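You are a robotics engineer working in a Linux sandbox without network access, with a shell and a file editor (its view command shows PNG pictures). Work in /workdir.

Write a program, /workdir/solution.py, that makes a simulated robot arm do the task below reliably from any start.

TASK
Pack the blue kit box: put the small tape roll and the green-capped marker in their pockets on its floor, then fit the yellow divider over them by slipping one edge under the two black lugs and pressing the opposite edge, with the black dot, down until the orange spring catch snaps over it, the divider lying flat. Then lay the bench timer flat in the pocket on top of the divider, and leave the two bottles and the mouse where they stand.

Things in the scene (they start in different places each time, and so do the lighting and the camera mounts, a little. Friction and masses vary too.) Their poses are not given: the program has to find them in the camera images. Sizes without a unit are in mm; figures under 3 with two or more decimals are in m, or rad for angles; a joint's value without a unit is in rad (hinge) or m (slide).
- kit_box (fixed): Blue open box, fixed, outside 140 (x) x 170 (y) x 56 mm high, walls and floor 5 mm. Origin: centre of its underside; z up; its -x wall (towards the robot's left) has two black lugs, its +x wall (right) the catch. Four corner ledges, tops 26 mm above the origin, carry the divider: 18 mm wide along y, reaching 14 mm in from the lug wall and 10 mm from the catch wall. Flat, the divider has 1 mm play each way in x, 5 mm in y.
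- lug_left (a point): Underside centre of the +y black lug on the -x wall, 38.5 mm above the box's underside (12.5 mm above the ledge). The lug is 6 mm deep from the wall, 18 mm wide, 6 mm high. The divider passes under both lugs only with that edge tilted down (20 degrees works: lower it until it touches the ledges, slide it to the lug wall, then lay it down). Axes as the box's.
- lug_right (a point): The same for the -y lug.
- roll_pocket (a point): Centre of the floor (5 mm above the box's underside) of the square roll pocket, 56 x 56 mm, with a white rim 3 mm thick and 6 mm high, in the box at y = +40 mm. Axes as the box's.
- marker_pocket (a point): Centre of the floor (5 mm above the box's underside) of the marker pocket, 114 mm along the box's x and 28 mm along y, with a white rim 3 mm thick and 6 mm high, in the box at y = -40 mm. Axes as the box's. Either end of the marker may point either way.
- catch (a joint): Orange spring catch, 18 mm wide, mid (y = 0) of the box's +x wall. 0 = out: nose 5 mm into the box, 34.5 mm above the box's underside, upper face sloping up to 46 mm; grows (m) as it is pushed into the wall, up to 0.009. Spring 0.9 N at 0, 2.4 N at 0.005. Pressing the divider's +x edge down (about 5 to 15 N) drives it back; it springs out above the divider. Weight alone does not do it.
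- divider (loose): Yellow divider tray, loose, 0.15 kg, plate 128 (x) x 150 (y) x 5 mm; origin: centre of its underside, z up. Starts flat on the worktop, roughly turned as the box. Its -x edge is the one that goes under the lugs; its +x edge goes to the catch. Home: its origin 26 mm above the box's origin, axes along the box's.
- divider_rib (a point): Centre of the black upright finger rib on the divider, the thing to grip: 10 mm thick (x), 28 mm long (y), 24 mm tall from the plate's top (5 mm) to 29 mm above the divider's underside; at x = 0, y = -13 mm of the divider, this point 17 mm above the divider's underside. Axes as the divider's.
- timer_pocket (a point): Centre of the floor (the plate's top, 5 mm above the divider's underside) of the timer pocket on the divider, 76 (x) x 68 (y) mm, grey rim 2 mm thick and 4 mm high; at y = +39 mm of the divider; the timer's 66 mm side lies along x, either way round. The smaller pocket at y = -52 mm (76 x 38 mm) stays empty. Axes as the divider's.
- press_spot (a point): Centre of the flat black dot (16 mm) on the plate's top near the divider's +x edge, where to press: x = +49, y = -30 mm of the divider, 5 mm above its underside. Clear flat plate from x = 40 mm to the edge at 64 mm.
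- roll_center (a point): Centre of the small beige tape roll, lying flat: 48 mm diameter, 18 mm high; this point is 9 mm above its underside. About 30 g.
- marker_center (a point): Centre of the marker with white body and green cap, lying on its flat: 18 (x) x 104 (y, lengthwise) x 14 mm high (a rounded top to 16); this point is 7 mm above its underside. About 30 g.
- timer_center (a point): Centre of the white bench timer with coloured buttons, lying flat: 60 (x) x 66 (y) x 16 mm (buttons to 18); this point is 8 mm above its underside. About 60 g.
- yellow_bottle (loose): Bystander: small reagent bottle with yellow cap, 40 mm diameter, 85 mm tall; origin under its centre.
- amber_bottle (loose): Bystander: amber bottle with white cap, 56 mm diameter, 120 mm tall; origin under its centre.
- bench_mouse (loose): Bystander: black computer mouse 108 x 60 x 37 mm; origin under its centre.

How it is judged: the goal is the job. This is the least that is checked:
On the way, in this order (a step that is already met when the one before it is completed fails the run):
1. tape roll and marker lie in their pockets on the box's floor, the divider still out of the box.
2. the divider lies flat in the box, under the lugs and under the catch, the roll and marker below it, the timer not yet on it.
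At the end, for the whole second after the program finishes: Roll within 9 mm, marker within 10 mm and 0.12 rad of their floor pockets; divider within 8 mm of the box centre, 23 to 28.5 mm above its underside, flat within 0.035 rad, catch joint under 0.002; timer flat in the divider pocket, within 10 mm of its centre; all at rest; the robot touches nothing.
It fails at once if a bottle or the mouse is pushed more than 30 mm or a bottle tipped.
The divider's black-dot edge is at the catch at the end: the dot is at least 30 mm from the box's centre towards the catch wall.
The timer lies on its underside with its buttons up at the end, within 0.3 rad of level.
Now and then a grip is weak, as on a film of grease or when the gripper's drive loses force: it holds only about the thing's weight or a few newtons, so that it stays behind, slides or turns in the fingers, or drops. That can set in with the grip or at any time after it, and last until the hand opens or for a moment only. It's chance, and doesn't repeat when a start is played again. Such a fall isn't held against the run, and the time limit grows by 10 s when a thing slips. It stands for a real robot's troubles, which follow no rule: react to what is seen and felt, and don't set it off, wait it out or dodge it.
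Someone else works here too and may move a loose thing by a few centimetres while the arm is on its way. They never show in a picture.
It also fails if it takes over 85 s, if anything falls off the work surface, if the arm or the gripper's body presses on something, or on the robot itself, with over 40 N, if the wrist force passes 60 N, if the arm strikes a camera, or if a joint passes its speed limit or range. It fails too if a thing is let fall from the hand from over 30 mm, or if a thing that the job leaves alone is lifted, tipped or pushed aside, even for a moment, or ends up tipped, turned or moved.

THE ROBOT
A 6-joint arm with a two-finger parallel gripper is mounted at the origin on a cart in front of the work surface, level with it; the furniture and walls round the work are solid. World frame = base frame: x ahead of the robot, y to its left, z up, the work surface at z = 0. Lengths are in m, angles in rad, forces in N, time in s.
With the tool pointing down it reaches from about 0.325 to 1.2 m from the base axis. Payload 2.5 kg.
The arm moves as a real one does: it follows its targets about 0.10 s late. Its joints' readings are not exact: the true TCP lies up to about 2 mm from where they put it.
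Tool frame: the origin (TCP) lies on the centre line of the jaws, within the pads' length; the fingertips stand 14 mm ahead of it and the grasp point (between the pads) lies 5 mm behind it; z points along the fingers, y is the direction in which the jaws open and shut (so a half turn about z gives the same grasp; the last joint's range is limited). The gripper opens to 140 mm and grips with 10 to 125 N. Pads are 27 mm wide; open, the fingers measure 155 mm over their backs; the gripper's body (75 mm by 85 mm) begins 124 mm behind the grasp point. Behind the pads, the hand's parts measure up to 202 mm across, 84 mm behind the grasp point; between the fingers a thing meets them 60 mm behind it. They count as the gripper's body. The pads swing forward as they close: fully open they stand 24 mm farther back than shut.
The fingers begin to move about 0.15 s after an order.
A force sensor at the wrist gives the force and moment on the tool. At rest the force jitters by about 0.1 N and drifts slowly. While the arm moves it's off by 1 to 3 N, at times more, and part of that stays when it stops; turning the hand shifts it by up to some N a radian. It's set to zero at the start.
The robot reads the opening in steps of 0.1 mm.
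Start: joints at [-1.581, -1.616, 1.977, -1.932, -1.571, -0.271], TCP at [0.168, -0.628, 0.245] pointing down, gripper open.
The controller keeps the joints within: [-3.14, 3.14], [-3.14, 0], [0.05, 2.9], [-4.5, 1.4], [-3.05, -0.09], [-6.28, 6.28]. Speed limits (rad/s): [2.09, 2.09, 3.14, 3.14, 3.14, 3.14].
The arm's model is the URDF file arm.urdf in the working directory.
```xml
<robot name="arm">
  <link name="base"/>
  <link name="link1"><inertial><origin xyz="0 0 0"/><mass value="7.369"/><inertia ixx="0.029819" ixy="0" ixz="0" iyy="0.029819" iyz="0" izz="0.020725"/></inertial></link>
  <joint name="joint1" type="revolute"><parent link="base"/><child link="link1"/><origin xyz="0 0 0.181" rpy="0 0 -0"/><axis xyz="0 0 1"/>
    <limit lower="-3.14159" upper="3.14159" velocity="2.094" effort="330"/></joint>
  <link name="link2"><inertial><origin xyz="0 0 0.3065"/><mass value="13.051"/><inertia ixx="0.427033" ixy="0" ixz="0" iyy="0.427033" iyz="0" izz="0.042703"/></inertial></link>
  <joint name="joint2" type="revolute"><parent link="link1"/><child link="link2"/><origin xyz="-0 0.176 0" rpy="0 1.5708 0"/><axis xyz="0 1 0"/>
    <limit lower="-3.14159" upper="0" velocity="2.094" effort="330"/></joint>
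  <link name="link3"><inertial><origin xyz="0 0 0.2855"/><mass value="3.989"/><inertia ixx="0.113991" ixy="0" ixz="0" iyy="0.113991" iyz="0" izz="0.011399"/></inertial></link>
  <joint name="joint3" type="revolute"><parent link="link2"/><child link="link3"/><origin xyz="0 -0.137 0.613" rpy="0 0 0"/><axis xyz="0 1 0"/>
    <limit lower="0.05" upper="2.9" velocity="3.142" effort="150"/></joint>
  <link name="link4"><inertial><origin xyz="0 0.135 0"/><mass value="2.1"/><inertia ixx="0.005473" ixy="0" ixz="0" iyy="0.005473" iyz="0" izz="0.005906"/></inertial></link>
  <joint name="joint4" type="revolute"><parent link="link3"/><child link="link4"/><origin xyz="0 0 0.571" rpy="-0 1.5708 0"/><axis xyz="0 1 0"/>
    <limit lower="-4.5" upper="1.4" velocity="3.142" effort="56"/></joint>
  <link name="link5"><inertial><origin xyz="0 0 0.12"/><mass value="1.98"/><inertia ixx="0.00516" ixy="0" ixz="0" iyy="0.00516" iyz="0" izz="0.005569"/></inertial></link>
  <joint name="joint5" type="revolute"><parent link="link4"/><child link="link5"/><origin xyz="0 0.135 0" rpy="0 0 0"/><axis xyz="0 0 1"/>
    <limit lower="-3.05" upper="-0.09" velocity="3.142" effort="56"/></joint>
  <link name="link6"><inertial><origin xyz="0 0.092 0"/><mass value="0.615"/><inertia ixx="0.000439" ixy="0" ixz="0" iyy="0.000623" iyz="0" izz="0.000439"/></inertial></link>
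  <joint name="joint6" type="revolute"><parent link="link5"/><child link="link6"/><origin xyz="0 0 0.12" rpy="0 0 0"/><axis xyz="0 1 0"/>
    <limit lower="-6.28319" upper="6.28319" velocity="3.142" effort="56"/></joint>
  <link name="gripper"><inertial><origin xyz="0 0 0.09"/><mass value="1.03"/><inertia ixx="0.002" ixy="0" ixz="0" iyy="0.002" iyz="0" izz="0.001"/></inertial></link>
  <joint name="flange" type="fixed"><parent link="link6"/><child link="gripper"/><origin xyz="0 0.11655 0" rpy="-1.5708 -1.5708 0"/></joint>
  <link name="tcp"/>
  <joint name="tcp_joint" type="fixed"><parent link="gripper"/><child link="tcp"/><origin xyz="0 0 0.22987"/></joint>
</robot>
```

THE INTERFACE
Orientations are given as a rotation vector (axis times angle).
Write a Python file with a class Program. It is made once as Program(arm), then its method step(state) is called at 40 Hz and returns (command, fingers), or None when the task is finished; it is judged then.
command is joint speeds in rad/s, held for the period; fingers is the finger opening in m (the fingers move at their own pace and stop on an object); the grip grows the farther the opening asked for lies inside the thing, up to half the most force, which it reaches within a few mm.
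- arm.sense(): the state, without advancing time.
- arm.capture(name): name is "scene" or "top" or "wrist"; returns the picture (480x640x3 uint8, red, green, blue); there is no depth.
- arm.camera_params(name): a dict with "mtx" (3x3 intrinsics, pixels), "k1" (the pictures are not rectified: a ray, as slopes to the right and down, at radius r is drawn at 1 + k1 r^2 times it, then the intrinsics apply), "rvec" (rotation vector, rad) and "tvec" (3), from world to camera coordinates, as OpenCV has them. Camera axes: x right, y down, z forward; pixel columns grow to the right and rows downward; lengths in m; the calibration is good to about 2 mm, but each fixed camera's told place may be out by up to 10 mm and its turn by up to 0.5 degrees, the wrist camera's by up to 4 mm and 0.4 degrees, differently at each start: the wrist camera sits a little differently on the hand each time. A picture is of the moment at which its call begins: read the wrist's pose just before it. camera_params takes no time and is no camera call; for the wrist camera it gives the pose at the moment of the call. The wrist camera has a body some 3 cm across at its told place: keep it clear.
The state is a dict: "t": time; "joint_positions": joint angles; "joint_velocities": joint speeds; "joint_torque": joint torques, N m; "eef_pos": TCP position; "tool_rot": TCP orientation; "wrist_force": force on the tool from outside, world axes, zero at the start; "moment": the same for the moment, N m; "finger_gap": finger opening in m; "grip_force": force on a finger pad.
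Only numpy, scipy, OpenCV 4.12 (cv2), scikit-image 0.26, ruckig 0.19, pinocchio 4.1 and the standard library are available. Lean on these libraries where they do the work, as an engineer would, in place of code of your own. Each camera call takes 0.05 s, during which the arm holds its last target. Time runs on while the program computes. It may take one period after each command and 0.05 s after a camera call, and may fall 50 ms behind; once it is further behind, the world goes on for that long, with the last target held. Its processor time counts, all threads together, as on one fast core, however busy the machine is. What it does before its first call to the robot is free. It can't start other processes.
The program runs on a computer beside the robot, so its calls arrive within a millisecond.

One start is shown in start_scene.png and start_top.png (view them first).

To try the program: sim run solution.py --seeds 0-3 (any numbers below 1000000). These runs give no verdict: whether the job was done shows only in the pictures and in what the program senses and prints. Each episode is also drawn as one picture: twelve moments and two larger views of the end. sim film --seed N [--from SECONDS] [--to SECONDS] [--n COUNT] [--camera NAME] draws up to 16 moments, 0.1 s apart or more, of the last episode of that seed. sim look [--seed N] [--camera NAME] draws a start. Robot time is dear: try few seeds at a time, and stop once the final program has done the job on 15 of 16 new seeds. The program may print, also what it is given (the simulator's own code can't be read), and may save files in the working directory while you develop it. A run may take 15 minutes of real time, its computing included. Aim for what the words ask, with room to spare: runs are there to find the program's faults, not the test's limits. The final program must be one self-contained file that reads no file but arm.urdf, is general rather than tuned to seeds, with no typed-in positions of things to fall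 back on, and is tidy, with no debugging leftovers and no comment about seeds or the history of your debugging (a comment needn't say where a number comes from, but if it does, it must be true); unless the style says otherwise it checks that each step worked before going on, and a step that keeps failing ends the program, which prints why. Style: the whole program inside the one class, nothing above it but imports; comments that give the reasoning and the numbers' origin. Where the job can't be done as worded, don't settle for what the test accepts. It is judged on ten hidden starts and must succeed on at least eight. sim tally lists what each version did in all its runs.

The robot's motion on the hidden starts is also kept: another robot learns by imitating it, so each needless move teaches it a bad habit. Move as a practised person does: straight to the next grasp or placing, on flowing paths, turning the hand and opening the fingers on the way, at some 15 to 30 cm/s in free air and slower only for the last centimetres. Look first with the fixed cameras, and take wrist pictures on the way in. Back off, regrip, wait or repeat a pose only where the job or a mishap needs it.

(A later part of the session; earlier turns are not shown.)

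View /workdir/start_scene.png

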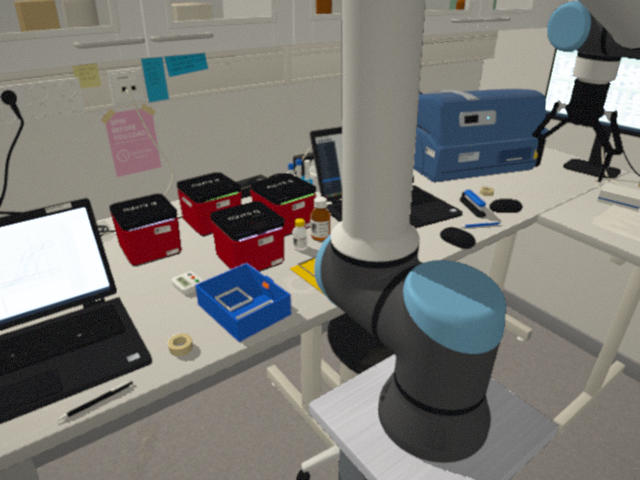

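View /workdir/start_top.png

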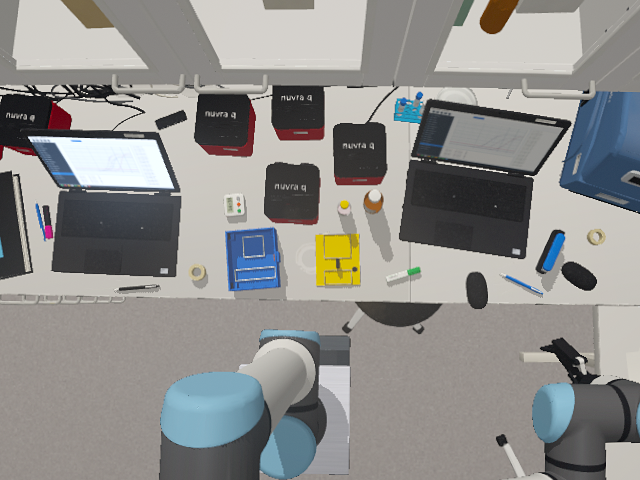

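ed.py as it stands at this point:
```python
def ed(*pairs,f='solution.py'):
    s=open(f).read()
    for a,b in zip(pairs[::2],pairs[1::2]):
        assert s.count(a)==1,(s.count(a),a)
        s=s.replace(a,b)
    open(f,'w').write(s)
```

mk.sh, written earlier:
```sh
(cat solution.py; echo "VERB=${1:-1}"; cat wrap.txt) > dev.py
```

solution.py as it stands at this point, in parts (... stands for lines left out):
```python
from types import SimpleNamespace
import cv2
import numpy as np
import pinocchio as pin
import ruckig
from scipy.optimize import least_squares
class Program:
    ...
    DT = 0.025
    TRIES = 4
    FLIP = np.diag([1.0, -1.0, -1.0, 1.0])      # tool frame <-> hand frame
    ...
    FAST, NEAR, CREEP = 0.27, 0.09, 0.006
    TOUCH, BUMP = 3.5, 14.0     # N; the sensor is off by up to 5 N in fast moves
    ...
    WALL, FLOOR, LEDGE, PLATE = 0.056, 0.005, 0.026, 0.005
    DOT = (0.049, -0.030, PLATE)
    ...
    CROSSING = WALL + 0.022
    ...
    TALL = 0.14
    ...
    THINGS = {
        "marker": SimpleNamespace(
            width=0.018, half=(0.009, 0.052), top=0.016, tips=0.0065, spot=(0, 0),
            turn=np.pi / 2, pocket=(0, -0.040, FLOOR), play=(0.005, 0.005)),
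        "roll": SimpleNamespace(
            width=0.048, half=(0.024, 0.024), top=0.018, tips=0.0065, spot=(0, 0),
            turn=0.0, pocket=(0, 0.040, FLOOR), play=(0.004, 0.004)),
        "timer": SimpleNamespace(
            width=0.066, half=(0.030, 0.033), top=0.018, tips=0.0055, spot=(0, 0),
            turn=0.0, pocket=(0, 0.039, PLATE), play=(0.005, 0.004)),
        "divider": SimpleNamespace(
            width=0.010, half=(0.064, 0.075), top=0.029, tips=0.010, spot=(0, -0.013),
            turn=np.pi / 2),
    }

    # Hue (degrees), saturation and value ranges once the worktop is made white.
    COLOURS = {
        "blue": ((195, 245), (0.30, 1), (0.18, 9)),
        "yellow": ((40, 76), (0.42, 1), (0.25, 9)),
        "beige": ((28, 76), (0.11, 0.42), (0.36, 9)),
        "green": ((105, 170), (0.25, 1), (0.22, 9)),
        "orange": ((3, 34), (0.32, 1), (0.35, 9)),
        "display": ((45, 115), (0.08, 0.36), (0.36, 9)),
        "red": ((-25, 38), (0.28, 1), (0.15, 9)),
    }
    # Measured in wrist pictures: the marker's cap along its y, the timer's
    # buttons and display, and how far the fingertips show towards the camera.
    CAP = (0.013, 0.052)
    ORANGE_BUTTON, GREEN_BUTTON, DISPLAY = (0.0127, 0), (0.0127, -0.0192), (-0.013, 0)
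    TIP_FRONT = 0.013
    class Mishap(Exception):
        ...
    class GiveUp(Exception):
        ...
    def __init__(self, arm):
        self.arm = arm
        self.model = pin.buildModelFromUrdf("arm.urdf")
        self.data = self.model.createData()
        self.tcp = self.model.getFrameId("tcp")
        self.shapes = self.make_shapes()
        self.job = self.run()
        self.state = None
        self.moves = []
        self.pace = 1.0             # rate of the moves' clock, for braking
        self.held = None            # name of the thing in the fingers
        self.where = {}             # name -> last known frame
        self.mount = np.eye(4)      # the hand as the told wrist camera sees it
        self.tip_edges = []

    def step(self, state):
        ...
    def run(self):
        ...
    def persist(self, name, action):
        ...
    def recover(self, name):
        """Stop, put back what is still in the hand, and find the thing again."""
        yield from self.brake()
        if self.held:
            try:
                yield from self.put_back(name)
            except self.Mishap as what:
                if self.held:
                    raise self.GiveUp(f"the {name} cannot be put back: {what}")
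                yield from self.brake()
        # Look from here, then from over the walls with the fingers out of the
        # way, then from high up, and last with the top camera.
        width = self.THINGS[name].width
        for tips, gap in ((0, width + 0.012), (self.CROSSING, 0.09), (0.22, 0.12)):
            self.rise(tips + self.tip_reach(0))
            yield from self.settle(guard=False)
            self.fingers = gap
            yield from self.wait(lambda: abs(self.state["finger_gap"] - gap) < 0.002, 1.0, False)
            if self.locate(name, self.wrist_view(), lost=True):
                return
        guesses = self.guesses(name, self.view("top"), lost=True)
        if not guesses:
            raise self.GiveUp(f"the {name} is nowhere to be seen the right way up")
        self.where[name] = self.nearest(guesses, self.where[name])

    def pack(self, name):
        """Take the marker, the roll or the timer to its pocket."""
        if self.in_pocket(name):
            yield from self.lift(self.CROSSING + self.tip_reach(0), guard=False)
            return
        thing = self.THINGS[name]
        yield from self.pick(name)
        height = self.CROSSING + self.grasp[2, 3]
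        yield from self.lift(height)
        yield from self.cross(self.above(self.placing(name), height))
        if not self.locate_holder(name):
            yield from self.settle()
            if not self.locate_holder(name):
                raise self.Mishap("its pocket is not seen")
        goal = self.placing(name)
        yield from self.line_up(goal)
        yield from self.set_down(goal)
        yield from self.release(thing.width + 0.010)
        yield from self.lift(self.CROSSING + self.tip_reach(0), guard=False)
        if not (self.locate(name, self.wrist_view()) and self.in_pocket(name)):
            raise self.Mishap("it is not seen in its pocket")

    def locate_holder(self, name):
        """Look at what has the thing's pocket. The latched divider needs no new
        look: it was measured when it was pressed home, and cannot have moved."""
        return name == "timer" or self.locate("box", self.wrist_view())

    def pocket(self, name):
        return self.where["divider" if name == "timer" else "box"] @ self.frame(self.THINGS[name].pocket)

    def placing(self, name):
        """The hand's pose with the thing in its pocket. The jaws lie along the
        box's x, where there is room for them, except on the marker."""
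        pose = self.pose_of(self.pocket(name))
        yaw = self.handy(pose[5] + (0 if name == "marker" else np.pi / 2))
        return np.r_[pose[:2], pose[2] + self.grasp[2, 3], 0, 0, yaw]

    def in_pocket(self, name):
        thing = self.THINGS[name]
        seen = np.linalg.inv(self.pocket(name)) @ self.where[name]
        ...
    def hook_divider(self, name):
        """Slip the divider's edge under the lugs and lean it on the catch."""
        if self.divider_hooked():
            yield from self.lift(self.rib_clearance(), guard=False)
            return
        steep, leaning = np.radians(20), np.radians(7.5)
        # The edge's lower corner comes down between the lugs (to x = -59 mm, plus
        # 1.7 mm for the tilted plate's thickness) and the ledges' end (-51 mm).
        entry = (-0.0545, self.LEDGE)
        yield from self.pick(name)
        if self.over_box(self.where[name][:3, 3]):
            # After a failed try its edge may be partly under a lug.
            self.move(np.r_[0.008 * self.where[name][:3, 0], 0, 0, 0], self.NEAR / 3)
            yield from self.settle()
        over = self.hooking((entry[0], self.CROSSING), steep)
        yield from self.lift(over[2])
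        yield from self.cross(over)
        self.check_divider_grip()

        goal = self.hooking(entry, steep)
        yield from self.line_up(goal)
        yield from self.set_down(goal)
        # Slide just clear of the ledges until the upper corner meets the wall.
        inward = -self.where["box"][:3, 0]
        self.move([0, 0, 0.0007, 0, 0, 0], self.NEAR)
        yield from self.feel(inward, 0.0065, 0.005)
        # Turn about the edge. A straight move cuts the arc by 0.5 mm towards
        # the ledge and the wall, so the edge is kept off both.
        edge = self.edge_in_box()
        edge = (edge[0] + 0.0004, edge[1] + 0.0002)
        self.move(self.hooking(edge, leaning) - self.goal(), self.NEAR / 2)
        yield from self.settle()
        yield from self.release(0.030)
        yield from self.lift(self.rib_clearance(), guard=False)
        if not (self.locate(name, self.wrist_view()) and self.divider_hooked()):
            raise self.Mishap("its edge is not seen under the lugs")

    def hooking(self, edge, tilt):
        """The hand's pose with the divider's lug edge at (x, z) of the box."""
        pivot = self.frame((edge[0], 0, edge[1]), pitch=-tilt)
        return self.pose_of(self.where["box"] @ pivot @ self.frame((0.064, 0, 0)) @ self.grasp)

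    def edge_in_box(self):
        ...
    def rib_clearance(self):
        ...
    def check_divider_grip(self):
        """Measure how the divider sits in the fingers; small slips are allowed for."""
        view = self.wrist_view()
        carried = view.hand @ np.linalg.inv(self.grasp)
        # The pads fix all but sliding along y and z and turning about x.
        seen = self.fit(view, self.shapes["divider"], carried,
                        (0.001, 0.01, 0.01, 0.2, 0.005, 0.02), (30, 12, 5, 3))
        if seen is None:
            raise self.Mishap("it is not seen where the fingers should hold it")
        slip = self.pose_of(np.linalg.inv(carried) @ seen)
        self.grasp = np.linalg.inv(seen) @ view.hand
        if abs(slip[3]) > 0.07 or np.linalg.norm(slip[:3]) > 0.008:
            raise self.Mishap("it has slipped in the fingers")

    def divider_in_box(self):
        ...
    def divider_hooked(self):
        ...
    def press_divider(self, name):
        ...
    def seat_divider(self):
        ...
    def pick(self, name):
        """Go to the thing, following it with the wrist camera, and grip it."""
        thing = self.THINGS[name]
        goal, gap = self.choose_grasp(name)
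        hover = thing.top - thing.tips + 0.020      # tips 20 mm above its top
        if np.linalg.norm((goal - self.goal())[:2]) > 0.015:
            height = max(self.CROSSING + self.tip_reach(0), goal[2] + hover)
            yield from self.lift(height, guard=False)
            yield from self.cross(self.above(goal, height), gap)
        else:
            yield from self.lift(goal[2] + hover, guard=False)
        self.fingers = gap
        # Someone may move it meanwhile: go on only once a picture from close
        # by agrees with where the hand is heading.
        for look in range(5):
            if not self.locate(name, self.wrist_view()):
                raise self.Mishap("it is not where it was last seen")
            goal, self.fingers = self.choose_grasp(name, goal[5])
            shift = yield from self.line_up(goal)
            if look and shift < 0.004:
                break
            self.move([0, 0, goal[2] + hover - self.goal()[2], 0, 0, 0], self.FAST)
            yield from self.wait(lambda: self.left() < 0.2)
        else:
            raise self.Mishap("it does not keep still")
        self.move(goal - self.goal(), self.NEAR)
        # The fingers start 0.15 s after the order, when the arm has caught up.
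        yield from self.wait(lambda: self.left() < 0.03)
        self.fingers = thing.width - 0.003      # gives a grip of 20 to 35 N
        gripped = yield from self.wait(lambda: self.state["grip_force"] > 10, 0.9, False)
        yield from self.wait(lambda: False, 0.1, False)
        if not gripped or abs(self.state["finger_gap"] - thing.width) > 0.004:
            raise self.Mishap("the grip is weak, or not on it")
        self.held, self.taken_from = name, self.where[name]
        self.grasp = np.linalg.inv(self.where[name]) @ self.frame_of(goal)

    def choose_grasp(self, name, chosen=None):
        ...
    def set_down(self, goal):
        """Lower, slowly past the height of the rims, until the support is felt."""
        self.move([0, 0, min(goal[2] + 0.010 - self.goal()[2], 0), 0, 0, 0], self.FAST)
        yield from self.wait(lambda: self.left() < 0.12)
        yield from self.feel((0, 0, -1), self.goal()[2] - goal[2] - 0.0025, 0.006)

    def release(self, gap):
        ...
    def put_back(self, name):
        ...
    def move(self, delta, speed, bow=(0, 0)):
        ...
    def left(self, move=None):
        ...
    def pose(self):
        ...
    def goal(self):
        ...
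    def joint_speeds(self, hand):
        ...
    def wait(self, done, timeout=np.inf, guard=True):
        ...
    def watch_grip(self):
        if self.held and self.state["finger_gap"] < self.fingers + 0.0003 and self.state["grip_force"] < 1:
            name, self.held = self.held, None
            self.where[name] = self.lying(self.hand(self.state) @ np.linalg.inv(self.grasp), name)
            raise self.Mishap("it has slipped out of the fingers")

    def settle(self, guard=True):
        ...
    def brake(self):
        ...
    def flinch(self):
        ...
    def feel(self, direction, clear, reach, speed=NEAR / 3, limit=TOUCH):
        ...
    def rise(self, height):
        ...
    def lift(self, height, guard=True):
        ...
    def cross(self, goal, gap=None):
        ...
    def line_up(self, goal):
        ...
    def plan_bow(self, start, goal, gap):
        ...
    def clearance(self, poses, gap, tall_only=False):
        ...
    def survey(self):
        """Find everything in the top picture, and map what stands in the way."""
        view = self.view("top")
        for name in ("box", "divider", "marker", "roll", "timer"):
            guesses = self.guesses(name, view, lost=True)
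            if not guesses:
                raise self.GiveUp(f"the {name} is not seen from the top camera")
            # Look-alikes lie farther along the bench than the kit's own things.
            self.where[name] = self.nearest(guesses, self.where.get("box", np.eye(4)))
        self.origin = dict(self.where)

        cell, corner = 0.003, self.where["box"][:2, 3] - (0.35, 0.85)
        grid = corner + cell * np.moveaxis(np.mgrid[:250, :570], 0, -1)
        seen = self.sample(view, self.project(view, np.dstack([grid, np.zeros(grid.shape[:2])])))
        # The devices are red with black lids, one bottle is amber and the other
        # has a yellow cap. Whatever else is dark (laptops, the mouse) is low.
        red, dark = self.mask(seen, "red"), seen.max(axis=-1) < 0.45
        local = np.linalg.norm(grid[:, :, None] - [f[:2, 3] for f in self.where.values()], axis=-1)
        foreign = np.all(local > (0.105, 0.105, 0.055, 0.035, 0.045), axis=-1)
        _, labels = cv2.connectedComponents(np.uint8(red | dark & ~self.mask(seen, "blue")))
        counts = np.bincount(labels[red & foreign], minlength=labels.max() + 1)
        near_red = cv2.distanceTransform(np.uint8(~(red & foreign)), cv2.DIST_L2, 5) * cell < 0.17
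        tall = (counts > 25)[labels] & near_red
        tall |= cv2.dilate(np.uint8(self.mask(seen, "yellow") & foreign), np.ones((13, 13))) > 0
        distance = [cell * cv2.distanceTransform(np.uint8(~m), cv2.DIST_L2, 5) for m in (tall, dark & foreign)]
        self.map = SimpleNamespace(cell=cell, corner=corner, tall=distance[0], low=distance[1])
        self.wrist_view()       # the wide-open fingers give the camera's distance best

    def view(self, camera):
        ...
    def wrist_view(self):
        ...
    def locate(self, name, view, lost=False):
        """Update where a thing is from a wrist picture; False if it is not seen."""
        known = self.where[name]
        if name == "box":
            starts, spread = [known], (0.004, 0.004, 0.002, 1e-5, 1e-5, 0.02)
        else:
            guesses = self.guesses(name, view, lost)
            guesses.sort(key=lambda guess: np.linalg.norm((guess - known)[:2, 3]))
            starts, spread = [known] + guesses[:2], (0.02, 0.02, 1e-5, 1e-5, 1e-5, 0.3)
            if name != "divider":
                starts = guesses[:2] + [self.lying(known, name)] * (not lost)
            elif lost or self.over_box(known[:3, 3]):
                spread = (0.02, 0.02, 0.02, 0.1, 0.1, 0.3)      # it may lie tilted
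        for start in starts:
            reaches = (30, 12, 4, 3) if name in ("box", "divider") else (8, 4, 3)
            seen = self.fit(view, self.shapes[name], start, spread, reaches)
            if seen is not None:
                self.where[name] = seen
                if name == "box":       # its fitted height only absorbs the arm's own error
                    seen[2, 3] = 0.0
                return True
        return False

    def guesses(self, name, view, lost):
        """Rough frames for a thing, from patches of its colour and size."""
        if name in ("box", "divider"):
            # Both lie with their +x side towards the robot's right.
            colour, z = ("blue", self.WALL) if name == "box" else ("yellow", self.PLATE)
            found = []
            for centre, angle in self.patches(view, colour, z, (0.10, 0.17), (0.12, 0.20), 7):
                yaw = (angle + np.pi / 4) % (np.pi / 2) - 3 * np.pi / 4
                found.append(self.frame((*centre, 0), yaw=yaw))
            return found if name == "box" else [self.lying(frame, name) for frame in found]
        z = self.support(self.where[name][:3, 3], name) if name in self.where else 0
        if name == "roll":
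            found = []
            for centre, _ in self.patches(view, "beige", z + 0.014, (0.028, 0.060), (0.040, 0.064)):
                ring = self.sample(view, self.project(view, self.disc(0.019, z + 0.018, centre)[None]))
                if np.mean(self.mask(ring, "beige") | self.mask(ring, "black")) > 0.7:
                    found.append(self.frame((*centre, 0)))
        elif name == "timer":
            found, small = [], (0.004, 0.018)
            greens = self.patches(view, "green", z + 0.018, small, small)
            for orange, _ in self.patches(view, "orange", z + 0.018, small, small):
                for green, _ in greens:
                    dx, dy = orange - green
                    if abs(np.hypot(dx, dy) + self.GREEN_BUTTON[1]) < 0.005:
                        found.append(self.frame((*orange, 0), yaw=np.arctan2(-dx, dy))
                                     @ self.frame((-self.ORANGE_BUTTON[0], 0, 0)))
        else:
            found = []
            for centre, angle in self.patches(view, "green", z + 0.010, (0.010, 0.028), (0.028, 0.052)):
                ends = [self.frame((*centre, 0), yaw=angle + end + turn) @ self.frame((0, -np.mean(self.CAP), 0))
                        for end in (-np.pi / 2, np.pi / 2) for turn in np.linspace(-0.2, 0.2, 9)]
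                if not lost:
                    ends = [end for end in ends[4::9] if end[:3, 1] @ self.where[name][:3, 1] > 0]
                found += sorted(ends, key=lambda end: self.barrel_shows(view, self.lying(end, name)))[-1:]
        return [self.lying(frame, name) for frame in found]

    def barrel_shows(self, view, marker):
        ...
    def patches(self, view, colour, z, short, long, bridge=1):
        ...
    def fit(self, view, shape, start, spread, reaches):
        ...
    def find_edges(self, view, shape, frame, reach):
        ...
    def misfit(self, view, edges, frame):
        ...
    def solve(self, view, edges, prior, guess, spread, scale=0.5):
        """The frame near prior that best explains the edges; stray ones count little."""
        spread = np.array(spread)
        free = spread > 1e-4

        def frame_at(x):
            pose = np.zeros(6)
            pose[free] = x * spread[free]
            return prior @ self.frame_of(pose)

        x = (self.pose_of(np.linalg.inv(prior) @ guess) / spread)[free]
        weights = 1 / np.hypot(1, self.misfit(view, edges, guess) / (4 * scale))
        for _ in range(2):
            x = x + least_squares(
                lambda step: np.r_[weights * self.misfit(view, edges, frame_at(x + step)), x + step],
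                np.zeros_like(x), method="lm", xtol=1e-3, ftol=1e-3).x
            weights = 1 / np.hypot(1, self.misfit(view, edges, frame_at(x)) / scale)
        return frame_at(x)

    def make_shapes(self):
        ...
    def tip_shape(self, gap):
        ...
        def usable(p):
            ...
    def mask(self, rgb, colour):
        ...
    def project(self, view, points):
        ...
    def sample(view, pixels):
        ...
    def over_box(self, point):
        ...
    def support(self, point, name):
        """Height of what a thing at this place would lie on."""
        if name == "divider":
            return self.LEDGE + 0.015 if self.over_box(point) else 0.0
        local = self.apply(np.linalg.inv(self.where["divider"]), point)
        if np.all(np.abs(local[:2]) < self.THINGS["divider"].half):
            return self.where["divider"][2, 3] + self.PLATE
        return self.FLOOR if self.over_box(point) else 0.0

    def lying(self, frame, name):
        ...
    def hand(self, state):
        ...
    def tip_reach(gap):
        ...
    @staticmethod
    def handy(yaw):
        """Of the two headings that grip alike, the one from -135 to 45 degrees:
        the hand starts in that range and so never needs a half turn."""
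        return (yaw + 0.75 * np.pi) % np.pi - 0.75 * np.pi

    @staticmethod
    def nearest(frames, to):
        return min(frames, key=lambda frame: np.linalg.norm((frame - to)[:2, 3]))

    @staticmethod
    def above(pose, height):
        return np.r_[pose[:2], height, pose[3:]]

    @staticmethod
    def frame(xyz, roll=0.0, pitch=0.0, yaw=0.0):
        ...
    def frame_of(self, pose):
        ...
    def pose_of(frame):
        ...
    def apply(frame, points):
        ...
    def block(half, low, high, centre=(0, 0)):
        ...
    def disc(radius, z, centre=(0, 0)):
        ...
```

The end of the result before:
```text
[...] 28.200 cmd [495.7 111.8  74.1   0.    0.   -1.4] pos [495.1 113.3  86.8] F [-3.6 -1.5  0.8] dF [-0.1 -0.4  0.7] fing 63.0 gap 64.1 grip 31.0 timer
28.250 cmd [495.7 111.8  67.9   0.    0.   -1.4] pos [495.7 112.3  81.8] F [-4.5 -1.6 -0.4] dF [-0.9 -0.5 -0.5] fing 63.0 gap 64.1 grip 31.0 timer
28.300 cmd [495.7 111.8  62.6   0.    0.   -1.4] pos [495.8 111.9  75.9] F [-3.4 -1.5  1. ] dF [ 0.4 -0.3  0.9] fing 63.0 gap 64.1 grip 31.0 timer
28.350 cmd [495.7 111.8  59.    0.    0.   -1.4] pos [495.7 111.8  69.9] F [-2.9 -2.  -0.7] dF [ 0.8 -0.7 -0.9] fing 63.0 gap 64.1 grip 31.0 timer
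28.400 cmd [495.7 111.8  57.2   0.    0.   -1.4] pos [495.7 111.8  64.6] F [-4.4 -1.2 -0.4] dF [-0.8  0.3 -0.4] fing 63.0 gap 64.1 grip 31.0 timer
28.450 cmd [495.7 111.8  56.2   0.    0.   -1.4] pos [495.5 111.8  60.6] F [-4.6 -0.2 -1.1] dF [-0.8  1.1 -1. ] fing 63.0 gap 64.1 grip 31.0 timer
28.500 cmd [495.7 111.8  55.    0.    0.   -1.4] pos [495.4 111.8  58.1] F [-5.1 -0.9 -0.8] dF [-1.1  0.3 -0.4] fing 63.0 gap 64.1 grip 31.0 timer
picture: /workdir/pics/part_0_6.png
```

```bash
cd /workdir; python3 - <<'E'
from ed import ed
s=open('solution.py').read()
def between(a,b): i=s.index(a); return s[i:s.index(b,i)]
ed('TRIES = 4','TRIES = 5',
'(0.11, 0.42), (0.36, 9)','(0.11, 0.42), (0.30, 9)','(0.08, 0.36), (0.36, 9)','(0.08, 0.36), (0.30, 9)','(0.32, 1), (0.35, 9)','(0.32, 1), (0.30, 9)','(0.25, 1), (0.22, 9)','(0.25, 1), (0.20, 9)',
'''        self.where = {} ''','''        self.shaky = False          # its grip has wavered, so it may have shifted
        self.where = {} ''',
between('        guesses = self.guesses(name, self.view("top"), lost=True)','    def pack'),
'''        # Farther off than it could have rolled, it would be a look-alike.
        guesses = [guess for guess in self.guesses(name, self.view("top"), lost=True)
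                   if self.apart(guess, self.where[name]) < 0.35]
        if not guesses:
            raise self.GiveUp(f"the {name} is nowhere to be seen the right way up")
        self.where[name] = min(guesses, key=lambda guess: self.apart(guess, self.where[name]))

''',
'''            self.where[name] = self.nearest(guesses, self.where.get("box", np.eye(4)))
''','''            hub = self.where.get("box", np.eye(4))
            self.where[name] = min(guesses, key=lambda guess: self.apart(guess, hub))
''',
'''    def nearest(frames, to):
        return min(frames, key=lambda frame: np.linalg.norm((frame - to)[:2, 3]))
''','''    def apart(one, other):
        return np.linalg.norm((one - other)[:2, 3])
''',
between('        yield from self.pick(name)\n        if self.over_box','        yield from self.release(0.030)'),
'''        yield from self.pick(name)
        x, z = self.edge_in_box()
        if self.over_box(self.where[name][:3, 3]) and x < entry[0] and z < self.LEDGE + 0.010:
            # A failed try has left its edge partly under a lug: draw it out first.
            self.move(np.r_[(entry[0] - x) * self.where[name][:3, 0], 0, 0, 0], self.NEAR / 3)
            yield from self.settle()
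        over = self.hooking((entry[0], self.CROSSING), steep)
        yield from self.lift(over[2])
        yield from self.cross(over)
        self.check_divider_grip()

        goal = self.hooking(entry, steep)
        yield from self.line_up(goal)
        yield from self.set_down(goal)
        if self.shaky or abs(self.edge_in_box()[1] - self.LEDGE) > 0.003:
            self.check_divider_grip()
            if abs(self.edge_in_box()[1] - self.LEDGE) > 0.004:
                raise self.Mishap("its edge has not come down on the ledges")
        try:
            # Slide just clear of the ledges until the upper corner meets the wall.
            self.move([0, 0, 0.0007, 0, 0, 0], self.NEAR)
            yield from self.feel(-self.where["box"][:3, 0], 0.0062, 0.005)
            # Turn about the edge. A straight move cuts the arc by 0.5 mm towards
            # the ledges and the wall, so the edge is kept off both.
            x, z = self.edge_in_box()
            self.move(self.hooking((x + 0.0004, z + 0.0002), leaning) - self.goal(), self.NEAR / 1.5)
            yield from self.settle()
        except self.Mishap as what:
            if not self.held:
                raise
            # It rests on the ledges and can't be lifted from under the lugs:
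            # let go, and see how it lies.
            print(f"{self.state['t']:.1f} s, {name}: {what}")
''',
'''            if not self.locate(name, self.wrist_view()):
                raise self.Mishap("it is not where it was last seen")
''','''            if not self.locate(name, self.wrist_view()):
                yield from self.settle()        # a finger may have been hiding it
                if not self.locate(name, self.wrist_view()):
                    raise self.Mishap("it is not where it was last seen")
''',
'> 10, 0.9, False)','> 10, 0.55, False)',
'''        self.held, self.taken_from = name, self.where[name]
''','''        self.held, self.taken_from = name, self.where[name]
        self.firm, self.shaky = self.state["grip_force"], False
''',
'''        self.grasp = np.linalg.inv(seen) @ view.hand
''','''        self.grasp, self.shaky = np.linalg.inv(seen) @ view.hand, False
        self.firm = self.state["grip_force"]
''',
'''        self.move([0, 0, min(goal[2] + 0.010 - self.goal()[2], 0), 0, 0, 0], self.FAST)
        yield from self.wait(lambda: self.left() < 0.12)
        yield from self.feel((0, 0, -1), self.goal()[2] - goal[2] - 0.0025, 0.006)
''','''        self.move([0, 0, min(goal[2] + 0.012 - self.goal()[2], 0), 0, 0, 0], self.FAST)
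        yield from self.wait(lambda: self.left() < 0.12)
        # After a wavering grip the thing may hang up to a centimetre lower.
        speed = 2 * self.CREEP if self.shaky else self.NEAR / 3
        yield from self.feel((0, 0, -1), self.goal()[2] - goal[2] - 0.0022, 0.006, speed)
''',
'''        if self.held and self.state["finger_gap"] < self.fingers + 0.0003 and self.state["grip_force"] < 1:
''','''        if not self.held:
            return
        self.shaky |= self.state["grip_force"] < 0.85 * self.firm
        if self.state["finger_gap"] < self.fingers + 0.0003 and self.state["grip_force"] < 1:
''',
between('        known = self.where[name]\n        if name == "box"','    def guesses'),
'''        known = self.where[name]
        flat, askew = (0.02, 0.02, 0, 0, 0, 0.3), (0.02, 0.02, 0.02, 0.15, 0.15, 0.3)
        if name == "box":
            tries = [(known, (0.004, 0.004, 0.002, 0, 0, 0.02))]
        else:
            guesses = sorted(self.guesses(name, view, lost), key=lambda guess: self.apart(guess, known))[:2]
            if name == "divider":
                spread = askew if lost or self.over_box(known[:3, 3]) else flat
                tries = [(start, spread) for start in [known] + guesses]
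            else:       # after a fall it may lean on a rim or a wall
                tries = [(start, flat) for start in guesses + [self.lying(known, name)]]
                tries += [(start, askew) for start in guesses]
        reaches = (30, 12, 4, 3) if name in ("box", "divider") else (8, 4, 3)
        for start, spread in tries:
            seen = self.fit(view, self.shapes[name], start, spread, reaches)
            if seen is not None:
                # Only the divider is large enough for its height and tilt to be trusted.
                self.where[name] = seen if name == "divider" else self.lying(seen, name)
                return True
        return False

''',
'''        if name == "divider":
            return self.LEDGE + 0.015''','''        if name == "box":
            return 0.0
        if name == "divider":
            return self.LEDGE + 0.015''',
'''            return found if name == "box" else [self.lying(frame, name) for frame in found]
''','''            return [self.lying(frame, name) for frame in found]
''',
'''        free = spread > 1e-4
''','''        free = spread > 0
''','''(self.pose_of(np.linalg.inv(prior) @ guess) / spread)[free]''','''self.pose_of(np.linalg.inv(prior) @ guess)[free] / spread[free]''')
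E
sh mk.sh 0; sim run dev.py --seeds 7-14 | grep -v drawn
```

```text
seed 7: ran (34.03 s)
  peaks (forces smoothed over 0.04 s; joint_speed as a share of its limit): {'wrist_N': 20.6, 'joint_speed': 0.5}
  printed:
    log 0.1283
       [6.67] feel True F [-0.   0.3  6.8] obj [0.0, -40.0, 4.8, 0.0, 0.0, -90.0] 
       [13.82] feel True F [-1.8  0.9  5.9] obj [-0.0, 40.0, 5.2, 0.0, 0.0, 91.2] 
       [18.48] inhand [-0.2, 0.6, 0.3, -0.0, -0.1, 0.2]
       [19.88] feel True F [-0.4 -0.   4.1] obj [5.7, 0.0, 48.0, -0.0, -20.0, -0.0] [-54.5  26.3]
       [20.77] feel True F [-0.8 -4.4  0.9] obj [-3.6, -0.1, 48.9, -0.0, -20.0, -0.0] [-63.5  27. ]
       [24.52] feel True F [-3.7  3.  20.5] obj 45.1 
       [24.85] bow [-0.06019755  0.03950007]
       [28.70] bow [-0.08026437  0.04071402]
       [31.75] feel True F [-0.8  0.7  4.4] obj [-1.2, 39.0, 31.4, 0.0, -0.0, 90.4] 
seed 8: ran (32.47 s)
  peaks (forces smoothed over 0.04 s; joint_speed as a share of its limit): {'wrist_N': 20.79, 'joint_speed': 0.61}; upsets: ['roll was moved 16 mm at 5.6 s']
  printed:
    log 0.1091
       [7.53] feel True F [-0.6 -0.3  5.9] obj [0.0, -40.0, 4.8, 0.0, 0.0, -90.0] 
       [13.47] feel True F [-1.6 -0.2  5.9] obj [0.0, 40.0, 5.2, -0.0, -0.0, 176.4] 
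       [18.30] inhand [-0.0, 0.5, 0.4, 0.6, 0.0, -0.0]
       [19.62] feel True F [-1.4  0.   4.2] obj [5.7, 0.1, 48.5, 0.0, -20.0, -0.0] [-54.5  26.8]
       [20.70] feel True F [-0.9 -4.6  1.1] obj [-4.6, -0.0, 49.4, 0.0, -20.0, -0.0] [-64.5  27.6]
       [24.48] feel True F [-5.1  0.  20.8] obj 45.1 
       [30.20] feel True F [-0.7  0.2  3.9] obj [-1.2, 39.1, 31.4, -0.0, 0.0, 89.6] 
seed 9: ran (33.7 s)
  peaks (forces smoothed over 0.04 s; joint_speed as a share of its limit): {'wrist_N': 20.16, 'joint_speed': 0.58}; upsets: ['roll was moved 22 mm at 7.8 s']
  printed:
    log 0.0973
       [5.97] feel True F [-1.7  0.2  8.3] obj [0.1, -39.9, 10.0, 0.0, 0.0, -90.0] 
       [6.53] bow [-0.06979791  0.0568177 ]
       [10.53] bow [-0.0821547   0.03675058]
       [13.70] feel True F [-3.5  2.1 10. ] obj [0.0, 40.0, 5.1, -0.0, 0.0, 163.0] 
       [18.27] inhand [0.2, 0.2, -0.7, 0.6, 0.0, 0.0]
       [19.75] feel True F [-0.7 -0.2  3.7] obj [5.7, 0.0, 47.6, 0.0, -20.0, -0.0] [-54.5  25.9]
       [20.77] feel True F [-0.4 -3.9  0.8] obj [-4.3, -0.1, 48.5, -0.0, -20.0, -0.0] [-64.3  26.6]
       [24.40] feel True F [-3.4  3.5 20. ] obj 45.1 
       [31.45] feel True F [-1.1  0.6  4.5] obj [-2.1, 39.1, 31.5, -0.0, -0.0, 90.1] 
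seed 10: ran (31.6 s)
  peaks (forces smoothed over 0.04 s; joint_speed as a share of its limit): {'wrist_N': 19.96, 'joint_speed': 0.67}
  printed:
    log 0.1150
       [6.95] feel True F [-1.2  0.5  4.4] obj [-0.0, -40.0, 5.2, -0.0, -0.0, -90.0] 
       [12.78] feel True F [-0.4  0.2  3.7] obj [0.0, 40.0, 5.2, 0.0, 0.0, 156.7] 
       [17.45] inhand [-0.3, 0.4, 1.0, 0.5, 0.0, 0.1]
       [18.73] feel True F [-0.8 -0.1  4. ] obj [5.6, 0.2, 48.9, 0.0, -20.0, -0.0] [-54.5  27.2]
       [19.62] feel True F [ 0.  -4.   1.2] obj [-3.6, 0.2, 49.8, 0.0, -20.0, -0.0] [-63.5  28. ]
       [23.38] feel True F [-5.1 -0.2 19.7] obj 45.1 
       [29.32] feel True F [-1.5  0.1  4.4] obj [-0.7, 39.2, 31.5, -0.0, 0.0, 90.2] 
seed 11: ran (31.47 s)
  peaks (forces smoothed over 0.04 s; joint_speed as a share of its limit): {'wrist_N': 20.2, 'joint_speed': 0.71}
  printed:
    log 0.1142
       [7.15] feel True F [-2.4  0.4 10. ] obj [-0.0, -39.9, 5.1, 0.0, 0.0, -90.0] 
       [12.93] feel True F [-1.5  0.3  5.3] obj [0.0, 40.0, 5.2, 0.0, 0.0, 133.3] 
       [17.50] inhand [0.1, 0.3, 0.8, 0.3, 0.2, -0.1]
       [18.75] feel True F [-0.6 -0.   3.8] obj [5.6, 0.1, 48.9, 0.0, -20.0, -0.0] [-54.5  27.3]
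       [19.90] feel False F [-0.2 -1.3  0.1] obj [-5.2, 0.0, 49.8, 0.0, -20.0, -0.0] [-65.7  28. ]
       [23.70] feel True F [-5.1  0.2 20. ] obj 45.1 
       [29.20] feel True F [-1.2  0.4  3.6] obj [-2.3, 39.0, 31.5, -0.0, 0.0, 89.4] 
seed 12: ran (34.0 s, 0.05 s of it while the program computed)
  peaks (forces smoothed over 0.04 s; joint_speed as a share of its limit): {'wrist_N': 21.28, 'joint_speed': 0.45}
  printed:
    log 0.1249
       [6.17] feel True F [-0.9  1.1  4.8] obj [-0.0, -40.0, 5.2, -0.0, -0.0, -90.0] 
       [13.47] feel True F [-1.9  0.7  5.7] obj [-0.0, 40.0, 5.2, 0.0, -0.0, 90.1] 
       [18.35] inhand [-0.1, 0.4, 0.5, 1.1, 0.1, -0.1]
       [19.62] feel True F [-1.5 -0.4  3.7] obj [5.7, 0.1, 48.9, 0.0, -20.0, -0.0] [-54.4  27.2]
       [20.48] feel True F [ 0.4 -3.7  0.7] obj [-3.1, 0.2, 50.0, 0.0, -20.0, -0.0] [-63.   28.1]
       [24.27] feel True F [-5.2  4.8 20.9] obj 45.1 
       [24.60] bow [-0.06047636  0.03907185]
       [28.50] bow [-0.09633522  0.04882137]
       [31.70] feel True F [-0.7  0.6  3.8] obj [-0.9, 39.1, 31.4, 0.0, -0.0, 90.2] 
seed 13: ran (33.45 s)
  peaks (forces smoothed over 0.04 s; joint_speed as a share of its limit): {'wrist_N': 20.17, 'joint_speed': 0.53}; upsets: ['roll was moved 32 mm at 7.6 s']
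  printed:
    log 0.0896
       [6.25] feel True F [-1.2  1.   6.4] obj [-0.0, -40.0, 5.2, -0.0, -0.0, -90.0] 
       [13.60] feel True F [-1.9  0.6  5.6] obj [-0.0, 40.0, 5.2, 0.0, 0.0, 93.4] 
       [18.30] inhand [-0.0, 0.1, 0.6, 0.9, 0.0, 0.1]
       [19.60] feel True F [-0.8 -0.2  3.8] obj [5.7, 0.1, 48.7, 0.0, -20.0, -0.0] [-54.4  27. ]
       [20.35] feel True F [ 0.5 -3.8  0.3] obj [-2.6, 0.2, 49.7, 0.0, -20.0, -0.0] [-62.5  27.8]
       [24.12] feel True F [-3.8  3.5 19.5] obj 45.1 
       [24.45] bow [-0.04663921  0.02721735]
       [28.27] bow [-0.06670533  0.0270998 ]
       [31.18] feel True F [-0.8  0.7  5.1] obj [-0.9, 39.1, 31.4, -0.0, -0.0, 90.7] 
seed 14: ran (34.13 s, 0.05 s of it while the program computed)
  peaks (forces smoothed over 0.04 s; joint_speed as a share of its limit): {'wrist_N': 18.9, 'joint_speed': 0.52}
  printed:
    log 0.0916
       [6.35] feel True F [-1.2  0.7  3.7] obj [-0.0, -40.0, 5.2, -0.0, -0.0, -90.0] 
       [14.22] feel True F [-0.3  1.1  6.1] obj [0.1, 40.1, 5.0, -0.0, 0.0, 160.2] 
       [18.88] inhand [-0.1, 0.2, 0.2, 0.6, 0.1, 0.1]
       [20.23] feel True F [-1.  -0.7  3.9] obj [5.7, 0.0, 48.3, 0.0, -20.0, -0.0] [-54.4  26.6]
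       [20.98] feel True F [ 0.9 -4.   0.1] obj [-2.5, 0.0, 49.4, 0.0, -20.0, -0.0] [-62.5  27.4]
       [24.68] feel True F [-4.1  3.1 18.9] obj 45.1 
       [25.00] bow [-0.04783982  0.02504699]
       [28.88] bow [-0.06590192  0.02899891]
       [31.82] feel True F [-0.2  0.9  4.2] obj [-0.6, 39.0, 31.4, 0.0, 0.0, 90.4] 
8 run
```

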